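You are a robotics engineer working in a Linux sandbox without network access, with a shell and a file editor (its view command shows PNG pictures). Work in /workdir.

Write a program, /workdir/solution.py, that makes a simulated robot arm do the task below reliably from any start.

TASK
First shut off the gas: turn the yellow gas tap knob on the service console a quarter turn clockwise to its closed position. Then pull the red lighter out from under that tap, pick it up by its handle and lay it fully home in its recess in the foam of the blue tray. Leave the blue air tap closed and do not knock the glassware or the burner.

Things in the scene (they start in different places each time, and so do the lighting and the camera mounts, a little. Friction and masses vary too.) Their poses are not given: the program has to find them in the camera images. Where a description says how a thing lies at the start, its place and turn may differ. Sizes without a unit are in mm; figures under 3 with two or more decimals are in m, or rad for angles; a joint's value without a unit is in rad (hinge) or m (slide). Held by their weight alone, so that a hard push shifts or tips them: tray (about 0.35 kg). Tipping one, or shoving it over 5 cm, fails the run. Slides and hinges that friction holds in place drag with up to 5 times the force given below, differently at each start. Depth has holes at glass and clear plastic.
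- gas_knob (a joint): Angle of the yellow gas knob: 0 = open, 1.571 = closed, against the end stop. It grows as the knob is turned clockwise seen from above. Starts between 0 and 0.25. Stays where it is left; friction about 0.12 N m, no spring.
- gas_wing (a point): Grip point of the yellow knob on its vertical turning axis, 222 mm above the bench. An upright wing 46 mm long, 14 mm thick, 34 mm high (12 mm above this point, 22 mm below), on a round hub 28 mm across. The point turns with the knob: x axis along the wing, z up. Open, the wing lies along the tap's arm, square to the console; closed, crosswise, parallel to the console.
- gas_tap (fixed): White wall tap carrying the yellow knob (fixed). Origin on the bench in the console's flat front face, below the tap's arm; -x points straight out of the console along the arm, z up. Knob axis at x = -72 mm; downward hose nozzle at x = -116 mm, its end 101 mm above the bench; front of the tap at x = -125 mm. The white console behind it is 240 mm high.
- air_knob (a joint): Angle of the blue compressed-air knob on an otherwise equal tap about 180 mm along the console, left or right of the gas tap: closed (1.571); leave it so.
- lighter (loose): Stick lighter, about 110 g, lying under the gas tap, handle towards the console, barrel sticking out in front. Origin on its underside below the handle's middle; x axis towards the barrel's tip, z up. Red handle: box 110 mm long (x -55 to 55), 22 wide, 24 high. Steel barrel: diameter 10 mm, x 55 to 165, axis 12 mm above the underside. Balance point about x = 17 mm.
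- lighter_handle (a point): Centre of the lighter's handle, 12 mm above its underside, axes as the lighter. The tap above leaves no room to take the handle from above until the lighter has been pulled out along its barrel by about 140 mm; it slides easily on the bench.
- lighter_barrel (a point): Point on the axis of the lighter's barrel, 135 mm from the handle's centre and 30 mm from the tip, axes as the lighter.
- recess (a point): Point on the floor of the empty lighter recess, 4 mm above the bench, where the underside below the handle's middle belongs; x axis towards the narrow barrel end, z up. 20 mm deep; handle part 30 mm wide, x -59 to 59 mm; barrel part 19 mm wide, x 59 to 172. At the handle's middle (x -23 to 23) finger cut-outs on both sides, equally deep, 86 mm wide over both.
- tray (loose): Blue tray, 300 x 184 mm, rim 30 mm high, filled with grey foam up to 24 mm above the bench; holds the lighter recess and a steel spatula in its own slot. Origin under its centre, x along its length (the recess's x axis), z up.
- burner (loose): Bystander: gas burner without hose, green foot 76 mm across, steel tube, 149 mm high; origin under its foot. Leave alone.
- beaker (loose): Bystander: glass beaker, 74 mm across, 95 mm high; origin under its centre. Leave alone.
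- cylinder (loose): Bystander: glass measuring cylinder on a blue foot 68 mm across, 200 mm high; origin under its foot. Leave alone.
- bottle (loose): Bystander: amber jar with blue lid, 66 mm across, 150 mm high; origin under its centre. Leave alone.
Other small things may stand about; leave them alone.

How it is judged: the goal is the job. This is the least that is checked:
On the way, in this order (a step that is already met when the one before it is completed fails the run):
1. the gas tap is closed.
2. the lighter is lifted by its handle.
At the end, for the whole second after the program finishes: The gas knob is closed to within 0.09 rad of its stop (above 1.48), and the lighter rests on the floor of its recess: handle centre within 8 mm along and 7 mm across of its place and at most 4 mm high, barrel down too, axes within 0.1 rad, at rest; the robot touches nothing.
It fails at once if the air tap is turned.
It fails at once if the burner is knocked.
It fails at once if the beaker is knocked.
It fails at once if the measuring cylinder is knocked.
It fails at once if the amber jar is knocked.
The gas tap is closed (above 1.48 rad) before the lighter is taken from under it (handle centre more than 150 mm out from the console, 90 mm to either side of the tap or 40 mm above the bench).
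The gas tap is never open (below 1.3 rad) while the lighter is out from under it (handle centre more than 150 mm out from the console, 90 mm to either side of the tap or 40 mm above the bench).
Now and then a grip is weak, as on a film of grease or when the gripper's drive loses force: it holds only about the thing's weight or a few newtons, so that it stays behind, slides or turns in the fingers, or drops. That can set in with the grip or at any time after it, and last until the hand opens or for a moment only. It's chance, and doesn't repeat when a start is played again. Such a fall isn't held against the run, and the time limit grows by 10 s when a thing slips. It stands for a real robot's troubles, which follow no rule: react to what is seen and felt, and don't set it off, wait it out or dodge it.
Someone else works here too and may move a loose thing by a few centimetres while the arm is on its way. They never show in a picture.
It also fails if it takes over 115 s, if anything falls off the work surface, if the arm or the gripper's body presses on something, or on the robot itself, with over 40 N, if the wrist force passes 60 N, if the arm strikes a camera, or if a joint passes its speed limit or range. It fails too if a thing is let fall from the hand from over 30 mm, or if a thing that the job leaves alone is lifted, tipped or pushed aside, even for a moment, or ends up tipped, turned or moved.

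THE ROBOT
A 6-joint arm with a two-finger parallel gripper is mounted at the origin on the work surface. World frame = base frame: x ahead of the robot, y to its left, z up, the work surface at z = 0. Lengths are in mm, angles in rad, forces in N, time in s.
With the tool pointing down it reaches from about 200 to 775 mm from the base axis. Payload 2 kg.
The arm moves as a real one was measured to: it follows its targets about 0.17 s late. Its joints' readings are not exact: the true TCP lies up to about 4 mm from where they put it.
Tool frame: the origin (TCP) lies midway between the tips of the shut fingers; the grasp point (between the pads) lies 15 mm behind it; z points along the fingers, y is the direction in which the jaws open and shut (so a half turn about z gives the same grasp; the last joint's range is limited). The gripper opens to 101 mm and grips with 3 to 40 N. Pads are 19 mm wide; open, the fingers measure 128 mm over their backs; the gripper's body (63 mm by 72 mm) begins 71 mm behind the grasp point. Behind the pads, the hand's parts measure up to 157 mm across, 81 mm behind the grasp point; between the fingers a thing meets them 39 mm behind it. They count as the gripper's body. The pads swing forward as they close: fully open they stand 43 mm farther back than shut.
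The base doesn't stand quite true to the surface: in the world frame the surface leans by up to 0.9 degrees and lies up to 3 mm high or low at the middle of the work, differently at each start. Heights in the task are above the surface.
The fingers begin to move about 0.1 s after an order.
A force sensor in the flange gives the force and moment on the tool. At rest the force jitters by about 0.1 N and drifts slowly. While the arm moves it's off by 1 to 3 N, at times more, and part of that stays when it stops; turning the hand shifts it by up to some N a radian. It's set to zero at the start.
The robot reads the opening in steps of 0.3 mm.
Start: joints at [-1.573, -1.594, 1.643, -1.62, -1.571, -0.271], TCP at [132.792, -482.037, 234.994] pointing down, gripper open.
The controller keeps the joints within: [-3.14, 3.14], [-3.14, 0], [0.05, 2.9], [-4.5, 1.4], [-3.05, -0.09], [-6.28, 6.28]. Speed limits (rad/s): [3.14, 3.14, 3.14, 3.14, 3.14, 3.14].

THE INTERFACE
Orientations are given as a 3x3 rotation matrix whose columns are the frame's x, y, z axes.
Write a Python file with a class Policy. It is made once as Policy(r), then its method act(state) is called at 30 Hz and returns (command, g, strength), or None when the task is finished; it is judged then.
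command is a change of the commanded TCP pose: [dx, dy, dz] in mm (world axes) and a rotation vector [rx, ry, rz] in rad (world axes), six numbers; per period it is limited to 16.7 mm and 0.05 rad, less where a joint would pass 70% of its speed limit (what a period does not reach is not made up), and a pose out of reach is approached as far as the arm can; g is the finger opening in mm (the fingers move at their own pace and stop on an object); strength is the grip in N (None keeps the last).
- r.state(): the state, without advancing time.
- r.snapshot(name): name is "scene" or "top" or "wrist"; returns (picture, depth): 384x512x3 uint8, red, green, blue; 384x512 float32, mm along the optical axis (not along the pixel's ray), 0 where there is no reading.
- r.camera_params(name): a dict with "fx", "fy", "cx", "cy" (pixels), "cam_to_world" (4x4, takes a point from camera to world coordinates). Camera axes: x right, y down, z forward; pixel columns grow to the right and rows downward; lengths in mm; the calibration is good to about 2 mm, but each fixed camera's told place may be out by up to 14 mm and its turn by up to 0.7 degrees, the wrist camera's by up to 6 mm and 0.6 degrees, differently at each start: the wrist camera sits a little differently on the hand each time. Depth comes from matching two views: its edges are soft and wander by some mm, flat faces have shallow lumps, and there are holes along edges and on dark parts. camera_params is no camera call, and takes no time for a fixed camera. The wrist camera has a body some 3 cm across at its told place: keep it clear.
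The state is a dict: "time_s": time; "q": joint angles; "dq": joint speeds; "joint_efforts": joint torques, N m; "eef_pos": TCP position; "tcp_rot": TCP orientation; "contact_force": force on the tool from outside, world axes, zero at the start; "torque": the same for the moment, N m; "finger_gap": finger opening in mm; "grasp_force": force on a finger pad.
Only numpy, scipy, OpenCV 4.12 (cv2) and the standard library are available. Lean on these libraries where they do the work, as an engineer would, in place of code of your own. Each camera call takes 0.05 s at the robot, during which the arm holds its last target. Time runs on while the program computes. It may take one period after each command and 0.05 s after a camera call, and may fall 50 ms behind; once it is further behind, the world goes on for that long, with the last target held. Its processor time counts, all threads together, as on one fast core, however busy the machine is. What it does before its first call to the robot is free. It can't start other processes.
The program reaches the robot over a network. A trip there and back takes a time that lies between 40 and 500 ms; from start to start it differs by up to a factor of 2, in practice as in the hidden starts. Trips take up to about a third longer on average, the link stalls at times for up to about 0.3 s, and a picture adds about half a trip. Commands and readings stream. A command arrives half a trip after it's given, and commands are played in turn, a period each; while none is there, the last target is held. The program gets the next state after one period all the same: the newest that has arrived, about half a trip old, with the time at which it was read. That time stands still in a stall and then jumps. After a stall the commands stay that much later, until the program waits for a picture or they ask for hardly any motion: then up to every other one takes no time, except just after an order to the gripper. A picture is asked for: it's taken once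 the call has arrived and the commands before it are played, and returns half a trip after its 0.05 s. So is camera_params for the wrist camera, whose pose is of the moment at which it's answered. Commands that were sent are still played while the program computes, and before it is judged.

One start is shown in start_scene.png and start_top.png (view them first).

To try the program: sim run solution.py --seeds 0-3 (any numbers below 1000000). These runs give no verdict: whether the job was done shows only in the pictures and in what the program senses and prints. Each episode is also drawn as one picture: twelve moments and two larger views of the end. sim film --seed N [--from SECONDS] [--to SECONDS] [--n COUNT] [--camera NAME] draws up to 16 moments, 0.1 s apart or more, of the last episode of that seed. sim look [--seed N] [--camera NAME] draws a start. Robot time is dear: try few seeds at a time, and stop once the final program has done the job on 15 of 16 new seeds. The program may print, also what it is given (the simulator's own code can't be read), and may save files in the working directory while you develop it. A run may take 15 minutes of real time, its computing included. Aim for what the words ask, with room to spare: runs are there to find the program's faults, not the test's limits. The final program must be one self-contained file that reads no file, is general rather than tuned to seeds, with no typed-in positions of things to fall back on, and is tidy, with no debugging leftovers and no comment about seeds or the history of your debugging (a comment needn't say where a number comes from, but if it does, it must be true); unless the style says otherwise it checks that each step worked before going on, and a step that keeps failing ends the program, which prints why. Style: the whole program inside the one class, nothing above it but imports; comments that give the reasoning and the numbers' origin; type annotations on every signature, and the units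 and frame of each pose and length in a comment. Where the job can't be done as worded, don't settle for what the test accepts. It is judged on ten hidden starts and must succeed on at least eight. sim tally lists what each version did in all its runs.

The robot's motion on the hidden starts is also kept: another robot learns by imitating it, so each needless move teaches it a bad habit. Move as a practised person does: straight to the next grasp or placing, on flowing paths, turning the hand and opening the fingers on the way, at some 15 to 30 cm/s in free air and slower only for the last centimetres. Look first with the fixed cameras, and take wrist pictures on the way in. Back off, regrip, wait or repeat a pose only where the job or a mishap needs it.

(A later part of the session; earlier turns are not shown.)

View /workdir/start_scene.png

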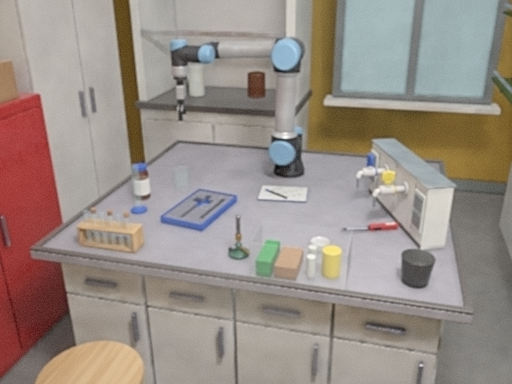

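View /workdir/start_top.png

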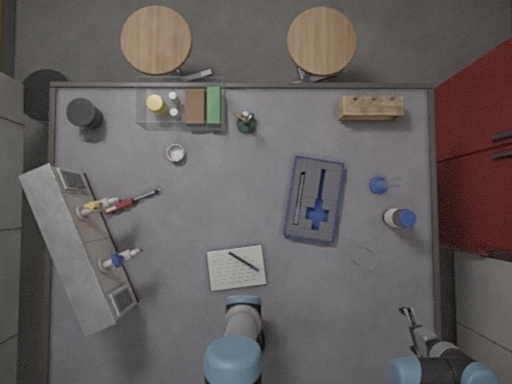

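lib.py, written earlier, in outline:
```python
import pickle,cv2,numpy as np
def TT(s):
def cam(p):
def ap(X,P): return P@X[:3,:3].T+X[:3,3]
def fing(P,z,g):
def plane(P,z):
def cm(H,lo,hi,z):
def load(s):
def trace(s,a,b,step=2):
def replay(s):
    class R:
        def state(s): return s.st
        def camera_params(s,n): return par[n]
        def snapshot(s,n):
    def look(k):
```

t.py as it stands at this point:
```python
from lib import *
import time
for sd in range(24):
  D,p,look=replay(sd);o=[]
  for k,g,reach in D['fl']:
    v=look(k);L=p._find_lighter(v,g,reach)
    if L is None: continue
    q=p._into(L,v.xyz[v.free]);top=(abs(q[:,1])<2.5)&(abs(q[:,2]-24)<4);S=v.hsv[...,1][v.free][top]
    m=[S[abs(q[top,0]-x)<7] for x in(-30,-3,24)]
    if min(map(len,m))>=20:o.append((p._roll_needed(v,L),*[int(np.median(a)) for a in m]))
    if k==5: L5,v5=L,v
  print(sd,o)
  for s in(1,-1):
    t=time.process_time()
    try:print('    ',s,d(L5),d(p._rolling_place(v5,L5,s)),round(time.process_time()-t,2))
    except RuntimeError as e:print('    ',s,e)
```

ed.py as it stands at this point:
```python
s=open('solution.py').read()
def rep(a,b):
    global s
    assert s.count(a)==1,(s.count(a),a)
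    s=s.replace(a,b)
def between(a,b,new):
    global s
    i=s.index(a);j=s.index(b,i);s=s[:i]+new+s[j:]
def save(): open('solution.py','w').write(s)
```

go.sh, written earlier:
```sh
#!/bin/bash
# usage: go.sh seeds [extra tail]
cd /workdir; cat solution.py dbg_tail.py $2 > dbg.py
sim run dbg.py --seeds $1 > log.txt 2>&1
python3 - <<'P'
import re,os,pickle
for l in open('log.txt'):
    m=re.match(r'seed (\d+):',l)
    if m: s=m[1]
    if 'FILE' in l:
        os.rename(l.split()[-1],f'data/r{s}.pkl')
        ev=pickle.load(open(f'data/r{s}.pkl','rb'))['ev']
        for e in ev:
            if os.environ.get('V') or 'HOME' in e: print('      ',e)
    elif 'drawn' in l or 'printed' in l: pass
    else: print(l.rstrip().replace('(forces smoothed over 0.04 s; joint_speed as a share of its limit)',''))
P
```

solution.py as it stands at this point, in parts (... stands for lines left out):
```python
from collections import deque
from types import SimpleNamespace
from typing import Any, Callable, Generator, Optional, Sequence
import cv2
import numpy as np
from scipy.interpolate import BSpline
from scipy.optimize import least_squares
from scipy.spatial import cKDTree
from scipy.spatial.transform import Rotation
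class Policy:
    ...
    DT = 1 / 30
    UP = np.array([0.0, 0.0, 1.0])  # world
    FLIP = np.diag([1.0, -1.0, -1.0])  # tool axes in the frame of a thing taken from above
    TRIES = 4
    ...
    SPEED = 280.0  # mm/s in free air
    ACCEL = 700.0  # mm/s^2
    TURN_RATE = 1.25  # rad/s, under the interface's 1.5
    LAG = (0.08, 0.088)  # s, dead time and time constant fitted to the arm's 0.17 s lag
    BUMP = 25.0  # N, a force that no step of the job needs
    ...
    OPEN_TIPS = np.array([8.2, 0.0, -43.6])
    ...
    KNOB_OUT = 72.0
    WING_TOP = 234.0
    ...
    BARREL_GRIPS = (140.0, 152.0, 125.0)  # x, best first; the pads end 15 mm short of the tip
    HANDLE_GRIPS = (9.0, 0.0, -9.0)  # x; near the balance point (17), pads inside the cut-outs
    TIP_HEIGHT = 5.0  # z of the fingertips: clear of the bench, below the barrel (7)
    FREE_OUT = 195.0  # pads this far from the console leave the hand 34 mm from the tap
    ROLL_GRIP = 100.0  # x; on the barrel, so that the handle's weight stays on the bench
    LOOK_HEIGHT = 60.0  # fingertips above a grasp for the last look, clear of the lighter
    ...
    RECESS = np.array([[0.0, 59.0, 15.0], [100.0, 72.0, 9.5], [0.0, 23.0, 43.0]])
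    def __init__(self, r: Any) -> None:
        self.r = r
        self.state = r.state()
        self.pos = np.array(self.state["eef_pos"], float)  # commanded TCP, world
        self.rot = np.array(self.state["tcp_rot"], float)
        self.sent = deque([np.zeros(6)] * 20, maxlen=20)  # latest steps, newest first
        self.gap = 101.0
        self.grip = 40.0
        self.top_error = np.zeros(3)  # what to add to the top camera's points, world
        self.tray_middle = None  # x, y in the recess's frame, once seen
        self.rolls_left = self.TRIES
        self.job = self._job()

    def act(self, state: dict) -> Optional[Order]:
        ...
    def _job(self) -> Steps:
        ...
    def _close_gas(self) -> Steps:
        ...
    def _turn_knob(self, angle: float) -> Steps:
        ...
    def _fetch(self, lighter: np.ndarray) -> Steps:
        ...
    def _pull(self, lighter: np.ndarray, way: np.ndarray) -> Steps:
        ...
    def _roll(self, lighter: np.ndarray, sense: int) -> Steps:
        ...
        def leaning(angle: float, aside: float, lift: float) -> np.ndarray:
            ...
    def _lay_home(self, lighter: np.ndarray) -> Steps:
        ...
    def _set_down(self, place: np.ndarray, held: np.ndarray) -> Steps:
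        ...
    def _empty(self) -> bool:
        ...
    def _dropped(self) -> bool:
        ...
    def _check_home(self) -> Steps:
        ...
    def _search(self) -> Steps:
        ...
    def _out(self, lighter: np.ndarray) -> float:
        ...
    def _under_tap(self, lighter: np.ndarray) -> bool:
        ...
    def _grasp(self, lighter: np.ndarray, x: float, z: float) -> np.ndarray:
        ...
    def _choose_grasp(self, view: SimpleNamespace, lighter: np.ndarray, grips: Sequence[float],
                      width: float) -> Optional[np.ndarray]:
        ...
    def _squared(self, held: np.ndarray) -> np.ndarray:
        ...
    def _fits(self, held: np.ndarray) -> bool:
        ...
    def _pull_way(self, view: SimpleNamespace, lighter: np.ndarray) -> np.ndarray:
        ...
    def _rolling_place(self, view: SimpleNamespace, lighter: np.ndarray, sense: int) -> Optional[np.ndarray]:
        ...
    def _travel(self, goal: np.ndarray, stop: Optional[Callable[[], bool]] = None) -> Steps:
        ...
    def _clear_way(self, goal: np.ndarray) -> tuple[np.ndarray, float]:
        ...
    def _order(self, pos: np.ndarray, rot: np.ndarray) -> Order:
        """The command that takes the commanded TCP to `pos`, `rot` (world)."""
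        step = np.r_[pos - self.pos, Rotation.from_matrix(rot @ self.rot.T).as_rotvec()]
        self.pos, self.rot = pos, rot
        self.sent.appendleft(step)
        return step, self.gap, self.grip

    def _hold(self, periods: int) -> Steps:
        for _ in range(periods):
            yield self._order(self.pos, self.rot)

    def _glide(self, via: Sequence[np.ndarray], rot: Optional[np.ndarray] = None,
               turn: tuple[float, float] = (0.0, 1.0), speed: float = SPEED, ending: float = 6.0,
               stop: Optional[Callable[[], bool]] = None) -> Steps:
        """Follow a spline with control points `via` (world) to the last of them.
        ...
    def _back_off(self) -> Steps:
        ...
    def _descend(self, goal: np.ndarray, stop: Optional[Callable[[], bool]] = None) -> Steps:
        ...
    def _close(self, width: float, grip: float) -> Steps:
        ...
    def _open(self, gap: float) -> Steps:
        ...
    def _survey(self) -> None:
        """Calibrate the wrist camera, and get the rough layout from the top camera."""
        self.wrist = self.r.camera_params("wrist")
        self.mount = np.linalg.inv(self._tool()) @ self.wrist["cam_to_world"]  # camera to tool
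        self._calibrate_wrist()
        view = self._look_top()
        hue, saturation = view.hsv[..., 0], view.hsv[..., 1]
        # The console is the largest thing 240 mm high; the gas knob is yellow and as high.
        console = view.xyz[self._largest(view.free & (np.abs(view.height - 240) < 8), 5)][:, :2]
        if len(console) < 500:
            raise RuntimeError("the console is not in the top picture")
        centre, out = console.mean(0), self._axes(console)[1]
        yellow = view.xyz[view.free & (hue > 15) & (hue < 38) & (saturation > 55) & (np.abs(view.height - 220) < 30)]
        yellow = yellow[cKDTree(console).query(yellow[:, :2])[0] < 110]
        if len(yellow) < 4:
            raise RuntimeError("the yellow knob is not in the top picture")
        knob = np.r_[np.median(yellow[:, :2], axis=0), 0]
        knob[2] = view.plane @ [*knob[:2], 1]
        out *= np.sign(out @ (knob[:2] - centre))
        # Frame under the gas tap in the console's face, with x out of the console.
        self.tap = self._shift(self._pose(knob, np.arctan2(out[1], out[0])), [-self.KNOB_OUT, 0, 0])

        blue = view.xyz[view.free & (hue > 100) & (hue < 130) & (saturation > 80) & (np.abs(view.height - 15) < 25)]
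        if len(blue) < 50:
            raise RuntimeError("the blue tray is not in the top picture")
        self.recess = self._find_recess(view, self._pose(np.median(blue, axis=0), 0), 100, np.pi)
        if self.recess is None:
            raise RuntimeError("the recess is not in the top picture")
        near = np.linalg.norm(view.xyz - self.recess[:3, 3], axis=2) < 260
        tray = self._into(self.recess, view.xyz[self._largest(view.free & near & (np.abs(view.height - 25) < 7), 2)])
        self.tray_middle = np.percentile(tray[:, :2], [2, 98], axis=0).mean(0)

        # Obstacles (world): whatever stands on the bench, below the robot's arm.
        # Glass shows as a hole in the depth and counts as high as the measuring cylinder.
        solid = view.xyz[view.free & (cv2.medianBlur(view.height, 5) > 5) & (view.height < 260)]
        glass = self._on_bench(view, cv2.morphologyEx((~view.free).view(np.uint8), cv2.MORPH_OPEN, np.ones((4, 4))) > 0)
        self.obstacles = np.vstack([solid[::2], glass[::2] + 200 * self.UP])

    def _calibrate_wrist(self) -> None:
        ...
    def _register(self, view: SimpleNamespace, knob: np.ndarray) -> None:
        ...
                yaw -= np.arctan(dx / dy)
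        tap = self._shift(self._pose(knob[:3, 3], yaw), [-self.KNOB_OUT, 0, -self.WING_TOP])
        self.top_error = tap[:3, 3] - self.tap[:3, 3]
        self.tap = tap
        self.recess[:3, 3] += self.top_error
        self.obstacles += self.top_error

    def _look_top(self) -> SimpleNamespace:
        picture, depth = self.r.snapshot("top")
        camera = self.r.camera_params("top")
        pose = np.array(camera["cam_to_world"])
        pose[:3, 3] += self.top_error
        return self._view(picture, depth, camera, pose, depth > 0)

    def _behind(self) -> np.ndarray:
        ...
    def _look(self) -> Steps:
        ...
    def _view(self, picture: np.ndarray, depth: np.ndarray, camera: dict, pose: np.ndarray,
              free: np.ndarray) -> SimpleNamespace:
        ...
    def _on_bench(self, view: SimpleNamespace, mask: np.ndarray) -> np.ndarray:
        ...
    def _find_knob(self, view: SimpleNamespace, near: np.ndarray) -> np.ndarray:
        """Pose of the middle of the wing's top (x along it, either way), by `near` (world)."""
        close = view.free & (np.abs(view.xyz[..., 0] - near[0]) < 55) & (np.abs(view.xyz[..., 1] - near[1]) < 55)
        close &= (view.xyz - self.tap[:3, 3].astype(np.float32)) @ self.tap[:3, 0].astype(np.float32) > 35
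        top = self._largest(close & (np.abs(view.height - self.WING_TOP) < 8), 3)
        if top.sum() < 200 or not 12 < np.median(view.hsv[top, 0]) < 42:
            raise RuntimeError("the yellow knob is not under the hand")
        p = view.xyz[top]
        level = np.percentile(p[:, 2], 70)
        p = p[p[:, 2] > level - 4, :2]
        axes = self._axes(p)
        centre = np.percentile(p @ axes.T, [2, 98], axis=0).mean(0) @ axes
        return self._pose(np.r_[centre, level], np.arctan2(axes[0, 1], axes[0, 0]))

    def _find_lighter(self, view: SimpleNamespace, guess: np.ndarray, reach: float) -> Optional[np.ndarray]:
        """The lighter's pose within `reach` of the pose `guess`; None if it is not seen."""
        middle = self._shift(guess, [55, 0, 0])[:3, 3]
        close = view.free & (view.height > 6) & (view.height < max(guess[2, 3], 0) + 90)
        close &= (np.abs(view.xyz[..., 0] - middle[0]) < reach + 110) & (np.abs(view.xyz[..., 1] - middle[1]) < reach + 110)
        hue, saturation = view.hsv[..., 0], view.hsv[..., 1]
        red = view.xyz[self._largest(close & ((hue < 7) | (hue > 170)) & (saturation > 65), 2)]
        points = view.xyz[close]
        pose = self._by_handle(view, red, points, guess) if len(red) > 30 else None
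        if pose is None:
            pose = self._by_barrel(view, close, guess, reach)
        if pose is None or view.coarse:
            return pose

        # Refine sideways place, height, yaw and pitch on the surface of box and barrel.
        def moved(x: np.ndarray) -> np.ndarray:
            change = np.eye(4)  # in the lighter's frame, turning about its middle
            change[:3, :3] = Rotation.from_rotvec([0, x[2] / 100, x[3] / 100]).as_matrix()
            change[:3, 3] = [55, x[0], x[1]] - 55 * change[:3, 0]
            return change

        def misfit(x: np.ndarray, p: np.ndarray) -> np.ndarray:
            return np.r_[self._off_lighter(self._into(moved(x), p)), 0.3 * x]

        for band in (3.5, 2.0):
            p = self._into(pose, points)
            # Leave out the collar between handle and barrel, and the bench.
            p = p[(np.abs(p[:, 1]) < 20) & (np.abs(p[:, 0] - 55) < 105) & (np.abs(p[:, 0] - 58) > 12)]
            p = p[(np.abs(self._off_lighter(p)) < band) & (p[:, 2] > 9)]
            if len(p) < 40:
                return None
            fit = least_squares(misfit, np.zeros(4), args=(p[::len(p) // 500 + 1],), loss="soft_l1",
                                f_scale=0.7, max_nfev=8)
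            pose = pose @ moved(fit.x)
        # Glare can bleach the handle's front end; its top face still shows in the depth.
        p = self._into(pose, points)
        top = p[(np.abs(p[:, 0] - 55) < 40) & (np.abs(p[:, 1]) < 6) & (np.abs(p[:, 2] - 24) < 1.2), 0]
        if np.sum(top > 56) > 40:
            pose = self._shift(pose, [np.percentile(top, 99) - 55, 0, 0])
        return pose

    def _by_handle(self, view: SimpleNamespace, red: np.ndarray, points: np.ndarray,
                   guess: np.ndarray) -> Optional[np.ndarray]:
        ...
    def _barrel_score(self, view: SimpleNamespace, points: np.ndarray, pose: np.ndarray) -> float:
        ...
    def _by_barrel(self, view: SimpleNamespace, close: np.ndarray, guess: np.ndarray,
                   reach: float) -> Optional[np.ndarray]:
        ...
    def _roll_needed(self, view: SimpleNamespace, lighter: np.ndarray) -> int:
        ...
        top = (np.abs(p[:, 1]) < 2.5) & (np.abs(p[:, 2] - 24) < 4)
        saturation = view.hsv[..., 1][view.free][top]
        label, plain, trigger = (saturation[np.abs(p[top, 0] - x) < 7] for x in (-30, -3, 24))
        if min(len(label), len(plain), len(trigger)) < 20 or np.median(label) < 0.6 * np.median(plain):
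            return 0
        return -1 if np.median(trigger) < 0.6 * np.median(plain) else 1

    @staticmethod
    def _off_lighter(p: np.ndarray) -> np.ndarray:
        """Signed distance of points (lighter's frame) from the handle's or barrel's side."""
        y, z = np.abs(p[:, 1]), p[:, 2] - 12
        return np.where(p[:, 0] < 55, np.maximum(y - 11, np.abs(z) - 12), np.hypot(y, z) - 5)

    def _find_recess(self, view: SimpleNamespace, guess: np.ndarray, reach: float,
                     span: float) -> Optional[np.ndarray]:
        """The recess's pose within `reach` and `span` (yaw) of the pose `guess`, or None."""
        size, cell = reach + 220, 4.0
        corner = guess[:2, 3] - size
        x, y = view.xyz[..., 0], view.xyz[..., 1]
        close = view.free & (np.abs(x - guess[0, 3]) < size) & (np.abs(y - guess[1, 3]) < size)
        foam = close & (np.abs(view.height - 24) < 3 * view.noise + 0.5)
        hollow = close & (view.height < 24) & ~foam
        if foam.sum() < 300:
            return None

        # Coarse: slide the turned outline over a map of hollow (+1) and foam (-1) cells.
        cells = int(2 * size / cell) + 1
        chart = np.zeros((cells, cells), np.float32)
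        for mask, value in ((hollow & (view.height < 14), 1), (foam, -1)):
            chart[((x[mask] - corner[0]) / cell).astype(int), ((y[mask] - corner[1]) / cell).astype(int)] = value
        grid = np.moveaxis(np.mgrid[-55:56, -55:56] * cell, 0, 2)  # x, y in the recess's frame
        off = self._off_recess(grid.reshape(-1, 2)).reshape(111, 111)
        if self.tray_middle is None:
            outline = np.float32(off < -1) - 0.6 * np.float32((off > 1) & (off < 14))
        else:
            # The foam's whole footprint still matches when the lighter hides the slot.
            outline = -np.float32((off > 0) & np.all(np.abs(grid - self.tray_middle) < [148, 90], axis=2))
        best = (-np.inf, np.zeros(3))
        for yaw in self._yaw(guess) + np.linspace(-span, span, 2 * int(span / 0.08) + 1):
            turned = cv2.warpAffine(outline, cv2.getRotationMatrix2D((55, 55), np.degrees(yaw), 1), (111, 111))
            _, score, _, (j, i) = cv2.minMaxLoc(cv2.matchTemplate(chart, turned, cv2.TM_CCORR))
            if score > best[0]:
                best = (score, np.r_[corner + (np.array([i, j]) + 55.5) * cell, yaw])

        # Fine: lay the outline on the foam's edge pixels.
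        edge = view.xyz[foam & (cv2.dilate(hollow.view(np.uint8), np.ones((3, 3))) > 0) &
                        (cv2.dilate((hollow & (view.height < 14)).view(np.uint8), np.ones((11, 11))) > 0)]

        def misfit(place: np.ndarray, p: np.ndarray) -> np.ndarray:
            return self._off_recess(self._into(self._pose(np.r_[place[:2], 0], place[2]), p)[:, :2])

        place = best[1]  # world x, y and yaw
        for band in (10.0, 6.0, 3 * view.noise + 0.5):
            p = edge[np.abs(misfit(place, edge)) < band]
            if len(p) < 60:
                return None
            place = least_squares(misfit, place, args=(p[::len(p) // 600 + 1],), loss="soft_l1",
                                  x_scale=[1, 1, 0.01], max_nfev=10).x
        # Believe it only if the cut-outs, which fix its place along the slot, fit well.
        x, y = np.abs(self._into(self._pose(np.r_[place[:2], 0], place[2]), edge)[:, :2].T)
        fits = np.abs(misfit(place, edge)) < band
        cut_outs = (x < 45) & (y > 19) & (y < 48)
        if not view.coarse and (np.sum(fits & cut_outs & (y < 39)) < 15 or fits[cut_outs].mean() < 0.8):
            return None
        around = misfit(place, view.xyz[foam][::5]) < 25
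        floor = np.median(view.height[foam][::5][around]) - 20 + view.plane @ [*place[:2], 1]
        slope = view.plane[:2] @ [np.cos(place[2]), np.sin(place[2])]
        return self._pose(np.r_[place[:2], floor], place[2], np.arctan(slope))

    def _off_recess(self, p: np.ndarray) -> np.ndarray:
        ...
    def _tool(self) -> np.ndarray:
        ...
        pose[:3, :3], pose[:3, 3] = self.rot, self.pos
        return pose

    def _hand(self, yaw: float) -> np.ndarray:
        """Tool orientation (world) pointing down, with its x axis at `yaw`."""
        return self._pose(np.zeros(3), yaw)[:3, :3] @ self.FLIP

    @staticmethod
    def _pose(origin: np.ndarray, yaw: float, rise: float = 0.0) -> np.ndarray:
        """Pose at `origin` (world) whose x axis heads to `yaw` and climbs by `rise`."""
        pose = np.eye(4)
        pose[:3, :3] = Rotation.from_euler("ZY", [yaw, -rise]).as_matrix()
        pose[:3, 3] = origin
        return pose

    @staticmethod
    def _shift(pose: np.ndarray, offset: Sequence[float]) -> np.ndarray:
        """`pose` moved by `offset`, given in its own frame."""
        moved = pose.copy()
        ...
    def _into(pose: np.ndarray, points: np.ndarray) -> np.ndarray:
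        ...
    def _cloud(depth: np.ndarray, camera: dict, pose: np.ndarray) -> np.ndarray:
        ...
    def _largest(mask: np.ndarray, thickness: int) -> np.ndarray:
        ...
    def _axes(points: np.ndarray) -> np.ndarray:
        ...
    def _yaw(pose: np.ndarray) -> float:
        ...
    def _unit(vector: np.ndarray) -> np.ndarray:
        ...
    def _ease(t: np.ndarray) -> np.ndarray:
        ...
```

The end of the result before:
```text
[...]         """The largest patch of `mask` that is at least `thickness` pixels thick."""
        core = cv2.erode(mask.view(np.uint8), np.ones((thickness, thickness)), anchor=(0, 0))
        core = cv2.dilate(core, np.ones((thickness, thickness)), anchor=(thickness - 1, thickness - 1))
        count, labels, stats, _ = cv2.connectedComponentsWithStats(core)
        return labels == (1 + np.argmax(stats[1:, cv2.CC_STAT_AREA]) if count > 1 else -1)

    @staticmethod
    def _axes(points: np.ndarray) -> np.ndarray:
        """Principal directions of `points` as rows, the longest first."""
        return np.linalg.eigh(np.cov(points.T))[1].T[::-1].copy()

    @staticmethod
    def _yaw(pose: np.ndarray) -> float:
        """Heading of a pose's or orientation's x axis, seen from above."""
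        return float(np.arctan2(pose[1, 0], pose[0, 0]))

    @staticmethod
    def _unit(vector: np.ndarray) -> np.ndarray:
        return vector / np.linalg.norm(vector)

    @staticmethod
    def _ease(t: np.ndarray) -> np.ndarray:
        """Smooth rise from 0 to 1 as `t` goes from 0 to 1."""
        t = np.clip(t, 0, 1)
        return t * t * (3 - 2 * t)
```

```bash
cd /workdir; export OMP_NUM_THREADS=1 OPENBLAS_NUM_THREADS=1; cat > t.py <<'E'
from lib import *
from solution import Policy
for sd in range(24):
  D,p,look=replay(sd);k=p._find_knob(look(3),p.pos)
  print(sd,p.top_error.round(1),p.tray_middle.round(),round(np.cos(p._yaw(p.tap)-p._yaw(k)),3),end=' | ' if sd%2==0 else '\n')
E
python3 t.py; cat > p13.py <<'E'
from ed import *
between("        hue, saturation = view.hsv[..., 0], view.hsv[..., 1]\n        # The console","        knob[2] = view.plane",'''        hue, saturation = view.hsv[..., 0], view.hsv[..., 1]
        # The console is the largest thing 240 mm high.
        console = view.xyz[self._largest(view.free & (np.abs(view.height - 240) < 8), 5)][:, :2]
        if len(console) < 500:
            raise RuntimeError("the console is not in the top picture")
        centre, out = console.mean(0), self._axes(console)[1]
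        # The gas knob is the strongest yellow at about that height, a little off the console.
        yellow = view.free & (hue > 14) & (hue < 40) & (saturation > 30) & (np.abs(view.height - 220) < 30)
        points = view.xyz[yellow][np.argsort(saturation[yellow])[::-1], :2]
        points = points[np.abs(cKDTree(console).query(points)[0] - 70) < 40][:30]
        if len(points) < 4:
            raise RuntimeError("the yellow knob is not in the top picture")
        knob = np.r_[np.median(points, axis=0), 0]
''')
rep('''        self.gap = 101.0
        self.grip = 40.0
''','''        self.gap = 101.0  # ordered finger opening, mm
        self.grip = 40.0  # ordered grip, N

        # What the cameras find out, all in mm.
        self.wrist: dict  # the wrist camera's intrinsics
        self.mount: np.ndarray  # the wrist camera's pose in the tool frame
        self.tap: np.ndarray  # world pose on the bench under the gas tap, x out of the console
        self.recess: np.ndarray  # world pose of the recess
        self.obstacles: np.ndarray  # world points of all that stands on the bench
        self.clutter: np.ndarray  # world points of low things in front of the tap
''')
rep('''        self.top_error = np.zeros(3)  # what to add to the top camera's points, world
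        self.tray_middle = None  # x, y in the recess's frame, once seen
''','''        self.top_error = np.zeros(3)  # what to add to the top camera's points, world
        self.tray_middle: Optional[np.ndarray] = None  # x, y in the recess's frame

''')
rep("        # Frame under the gas tap in the console's face, with x out of the console.\n","")
rep('''        glass = self._on_bench(view, cv2.morphologyEx((~view.free).view(np.uint8), cv2.MORPH_OPEN, np.ones((4, 4))) > 0)
''','''        holes = cv2.morphologyEx((~view.free).view(np.uint8), cv2.MORPH_OPEN, np.ones((4, 4)))
        glass = self._on_bench(view, holes > 0)
''')
rep('''        close &= (np.abs(view.xyz[..., 0] - middle[0]) < reach + 110) & (np.abs(view.xyz[..., 1] - middle[1]) < reach + 110)
''','''        close &= self._within(view, middle, reach + 110)
''')
rep('''        close = view.free & (np.abs(view.xyz[..., 0] - near[0]) < 55) & (np.abs(view.xyz[..., 1] - near[1]) < 55)
        close &= (view''','''        close = view.free & self._within(view, near, 55)
        # Leave out the console, whose top is nearly as high.
        close &= (view''')
rep("close = view.free & (np.abs(x - guess[0, 3]) < size) & (np.abs(y - guess[1, 3]) < size)","close = view.free & self._within(view, guess[:3, 3], size)")
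rep('''    @staticmethod
    def _largest''','''    @staticmethod
    def _within(view: SimpleNamespace, point: np.ndarray, reach: float) -> np.ndarray:
        """Mask of the pixels within `reach` of `point` (world) in both x and y."""
        return (np.abs(view.xyz[..., 0] - point[0]) < reach) & (np.abs(view.xyz[..., 1] - point[1]) < reach)

    @staticmethod
    def _largest''')
rep('''    def _hold(self, periods: int) -> Steps:
''','''    def _hold(self, periods: int) -> Steps:
        """Keep the target for some periods."""
''')
rep('''    def _look_top(self) -> SimpleNamespace:
''','''    def _look_top(self) -> SimpleNamespace:
        """A view from the top camera."""
''')
save()
E
python3 p13.py; echo; python3 t.py
cat > inj4.py <<'E'

_Dbg=Policy
class Policy(_Dbg):
    nf=n3=0;blind=0;did=False
    def _find_lighter(s,v,g,r):
        L=super()._find_lighter(v,g,r);s.nf+=1
        if s.nf==1: L=s._shift(L,[10,35*(1 if s.tap[0,3]>450 else -1),0])@s._pose(np.zeros(3),0.1)
        if s.blind and not v.coarse: s.blind=0;return None
        return L
    def _descend(s,goal,stop=None):
        if stop is not None:
            s.n3+=1
            if s.n3==1:
                goal=s._shift(goal,[0,-(s.tray_middle[1]+92+29),3])
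                yield from s._glide([np.r_[goal[:2,3],s.pos[2]]])
                yield from super()._descend(goal,stop)
                yield from s._open(27.0)
                s.gap=27.0
                yield from s._glide([s.pos+[0,0,40]])
                return True
        return (yield from super()._descend(goal,stop))
    def _check_home(s):
        if not s.did:
            s.did=True;s.blind=1
            return (yield from s._search()),False
        return (yield from super()._check_home())
E
V=1 ./go.sh 21-22 inj4.py | grep -vE "knob| way"
```

```text
0 [-10.   -2.7  -6.2] [55. 21.] 0.01 | 1 [  5.8 -15.4   7. ] [55. 21.] 0.004
2 [-11.8   2.2 -14.8] [55. 20.] -0.008 | 3 [ -2.7  16.1 -15. ] [57. 20.] -0.008
4 [-0.2 -5.4 11. ] [55. 18.] -0.018 | 5 [-2.8  2.7  6.6] [53. 19.] -0.978
6 [8.7 2.9 2.4] [56. 18.] -0.983 | 7 [2.1 3.2 2.8] [55. 19.] -0.01
8 [ 0.2  8.4 -4.2] [55. 20.] 0.015 | 9 [-12.7  -9.4  -0.1] [56. 20.] 0.011
10 [-1.4 -3.4 -4.9] [54. 20.] -0.007 | 11 [11.6  0.8 -0.6] [54. 21.] 0.012
12 [ -2.8 -11.2   2.4] [55. 20.] -0.005 | 13 [-16.3 -11.5  -8.6] [56. 19.] 0.001
14 [  4.9 -12.9  -3.4] [55. 20.] 0.018 | 15 [ 1.4 -1.5 -3.4] [55. 19.] 0.008
16 [6.4 9.  2.1] [54. 20.] -0.012 | 17 [12.3 -9.6  0.3] [54. 19.] 0.0
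18 [-7.3 -3.9  7.7] [54. 19.] 0.008 | 19 [ -5.2 -12.    6.4] [54. 19.] 0.0
20 [ 5.2  6.9 -5.3] [58. 20.] 0.007 | 21 [-10.2  -9.6 -18.7] [56. 19.] 0.004
22 [ 5.4  3.6 -6.9] [55. 20.] 0.008 | 23 [-8.6  4.7  2.4] [54. 19.] -0.002

0 [-11.    2.6  -6.2] [55. 21.] 0.009 | 1 [  4.1 -12.5   7.1] [55. 21.] 0.004
2 [-10.7   9.8 -14.7] [55. 20.] -0.009 | 3 [  0.2  17.6 -14.9] [57. 20.] -0.009
4 [-0.5 -2.  11. ] [55. 18.] -0.018 | 5 [-2.5  8.6  6.7] [53. 19.] -0.978
6 [8.8 6.4 2.4] [56. 18.] -0.983 | 7 [3.7 6.7 2.8] [55. 19.] -0.012
8 [ 1.  12.3 -4.3] [55. 20.] 0.012 | 9 [-12.8  -4.3  -0.1] [56. 20.] 0.011
10 [-1.5  0.  -4.9] [54. 20.] -0.009 | 11 [13.3  4.8 -0.6] [54. 21.] 0.013
12 [-2.1 -6.8  2.4] [55. 20.] -0.008 | 13 [-15.9  -9.6  -8.6] [56. 19.] 0.001
14 [ 5.  -6.4 -3.5] [55. 20.] 0.016 | 15 [ 1.8  2.3 -3.3] [55. 19.] 0.008
16 [ 8.1 13.8  2. ] [54. 20.] -0.009 | 17 [12.3 -6.1  0.3] [54. 19.] 0.002
18 [-4.4  1.2  7.8] [54. 19.] 0.005 | 19 [-5.  -8.3  6.4] [54. 19.] 0.0
20 [ 5.2 11.7 -5.4] [58. 20.] 0.009 | 21 [-11.6  -5.9 -18.7] [56. 19.] 0.004
22 [ 6.7  7.7 -7. ] [55. 20.] 0.007 | 23 [-8.8 10.1  2.4] [54. 19.] -0.005
seed 21: stopped at 33.34 s: the force at the wrist passed 60 N (33.34 s, 0.09 s of it while the program computed)
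  peaks : {'wrist_N': 61.99, 'joint_speed': 0.48}
       0.00 recess ([536.8, -268.3, 20.8], -2.5, -0.2)
       6.08 close
       6.64 closed True 12.9
       9.26 lighter ([471.5, 399.8, -2.1], -66.5, 0.1) tool ([9.8, -4.1, 209.0], -88.2, -0.1)
       12.38 lighter None tool 
       13.77 lighter ([468.5, 398.7, -4.9], -66.8, 1.0) tool ([-146.9, -32.6, 193.0], 6.0, -1.0)
       15.18 lighter ([469.4, 400.5, -4.0], -66.7, 1.0) tool ([-141.4, -2.0, 60.9], -0.1, -0.1)
       15.95 pull [134.   0.   0.]
       15.95 close
       16.48 closed True 9.0
       19.33 lighter ([520.3, 280.2, -1.9], -66.5, 0.4) tool ([-14.3, 0.9, 61.1], -0.2, 0.6)
       20.10 close
       20.63 closed True 21.4
       23.65 lighter ([510.5, -272.0, 53.5], -2.9, -0.3) tool ([-9.4, -0.0, 5.1], 0.4, 0.1)
       23.65 recess ([519.6, -283.8, 6.5], -2.6, -1.1)
       27.73 lighter ([523.4, -146.5, 0.4], -3.2, -1.1) tool ([-11.9, 3.1, 187.7], 0.5, 1.1)
       29.53 lighter ([528.8, -135.4, -2.7], -2.5, 2.1) tool 
       32.51 lighter ([524.6, -145.5, 1.0], -3.2, -1.1) tool ([-12.7, 10.3, 58.3], 0.8, 3.2)
seed 22: ran (13.94 s, 0.06 s of it while the program computed)
  peaks : {'wrist_N': 7.25, 'joint_speed': 0.46}
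       0.00 recess ([569.9, -122.9, 7.9], -5.1, -0.2)
       6.19 close
       6.77 closed True 12.9
       9.42 lighter ([531.1, 394.4, -3.2], -73.4, 0.5) tool ([-6.6, -3.5, 208.1], -91.4, -0.5)
       12.57 lighter ([543.3, 479.9, 10.1], -87.8, -5.0) tool ([-228.3, -10.0, 48.1], 20.1, 5.4)
    Giving up at 12.3 s: the lighter lies where the hand would hit the taps
2 run
```

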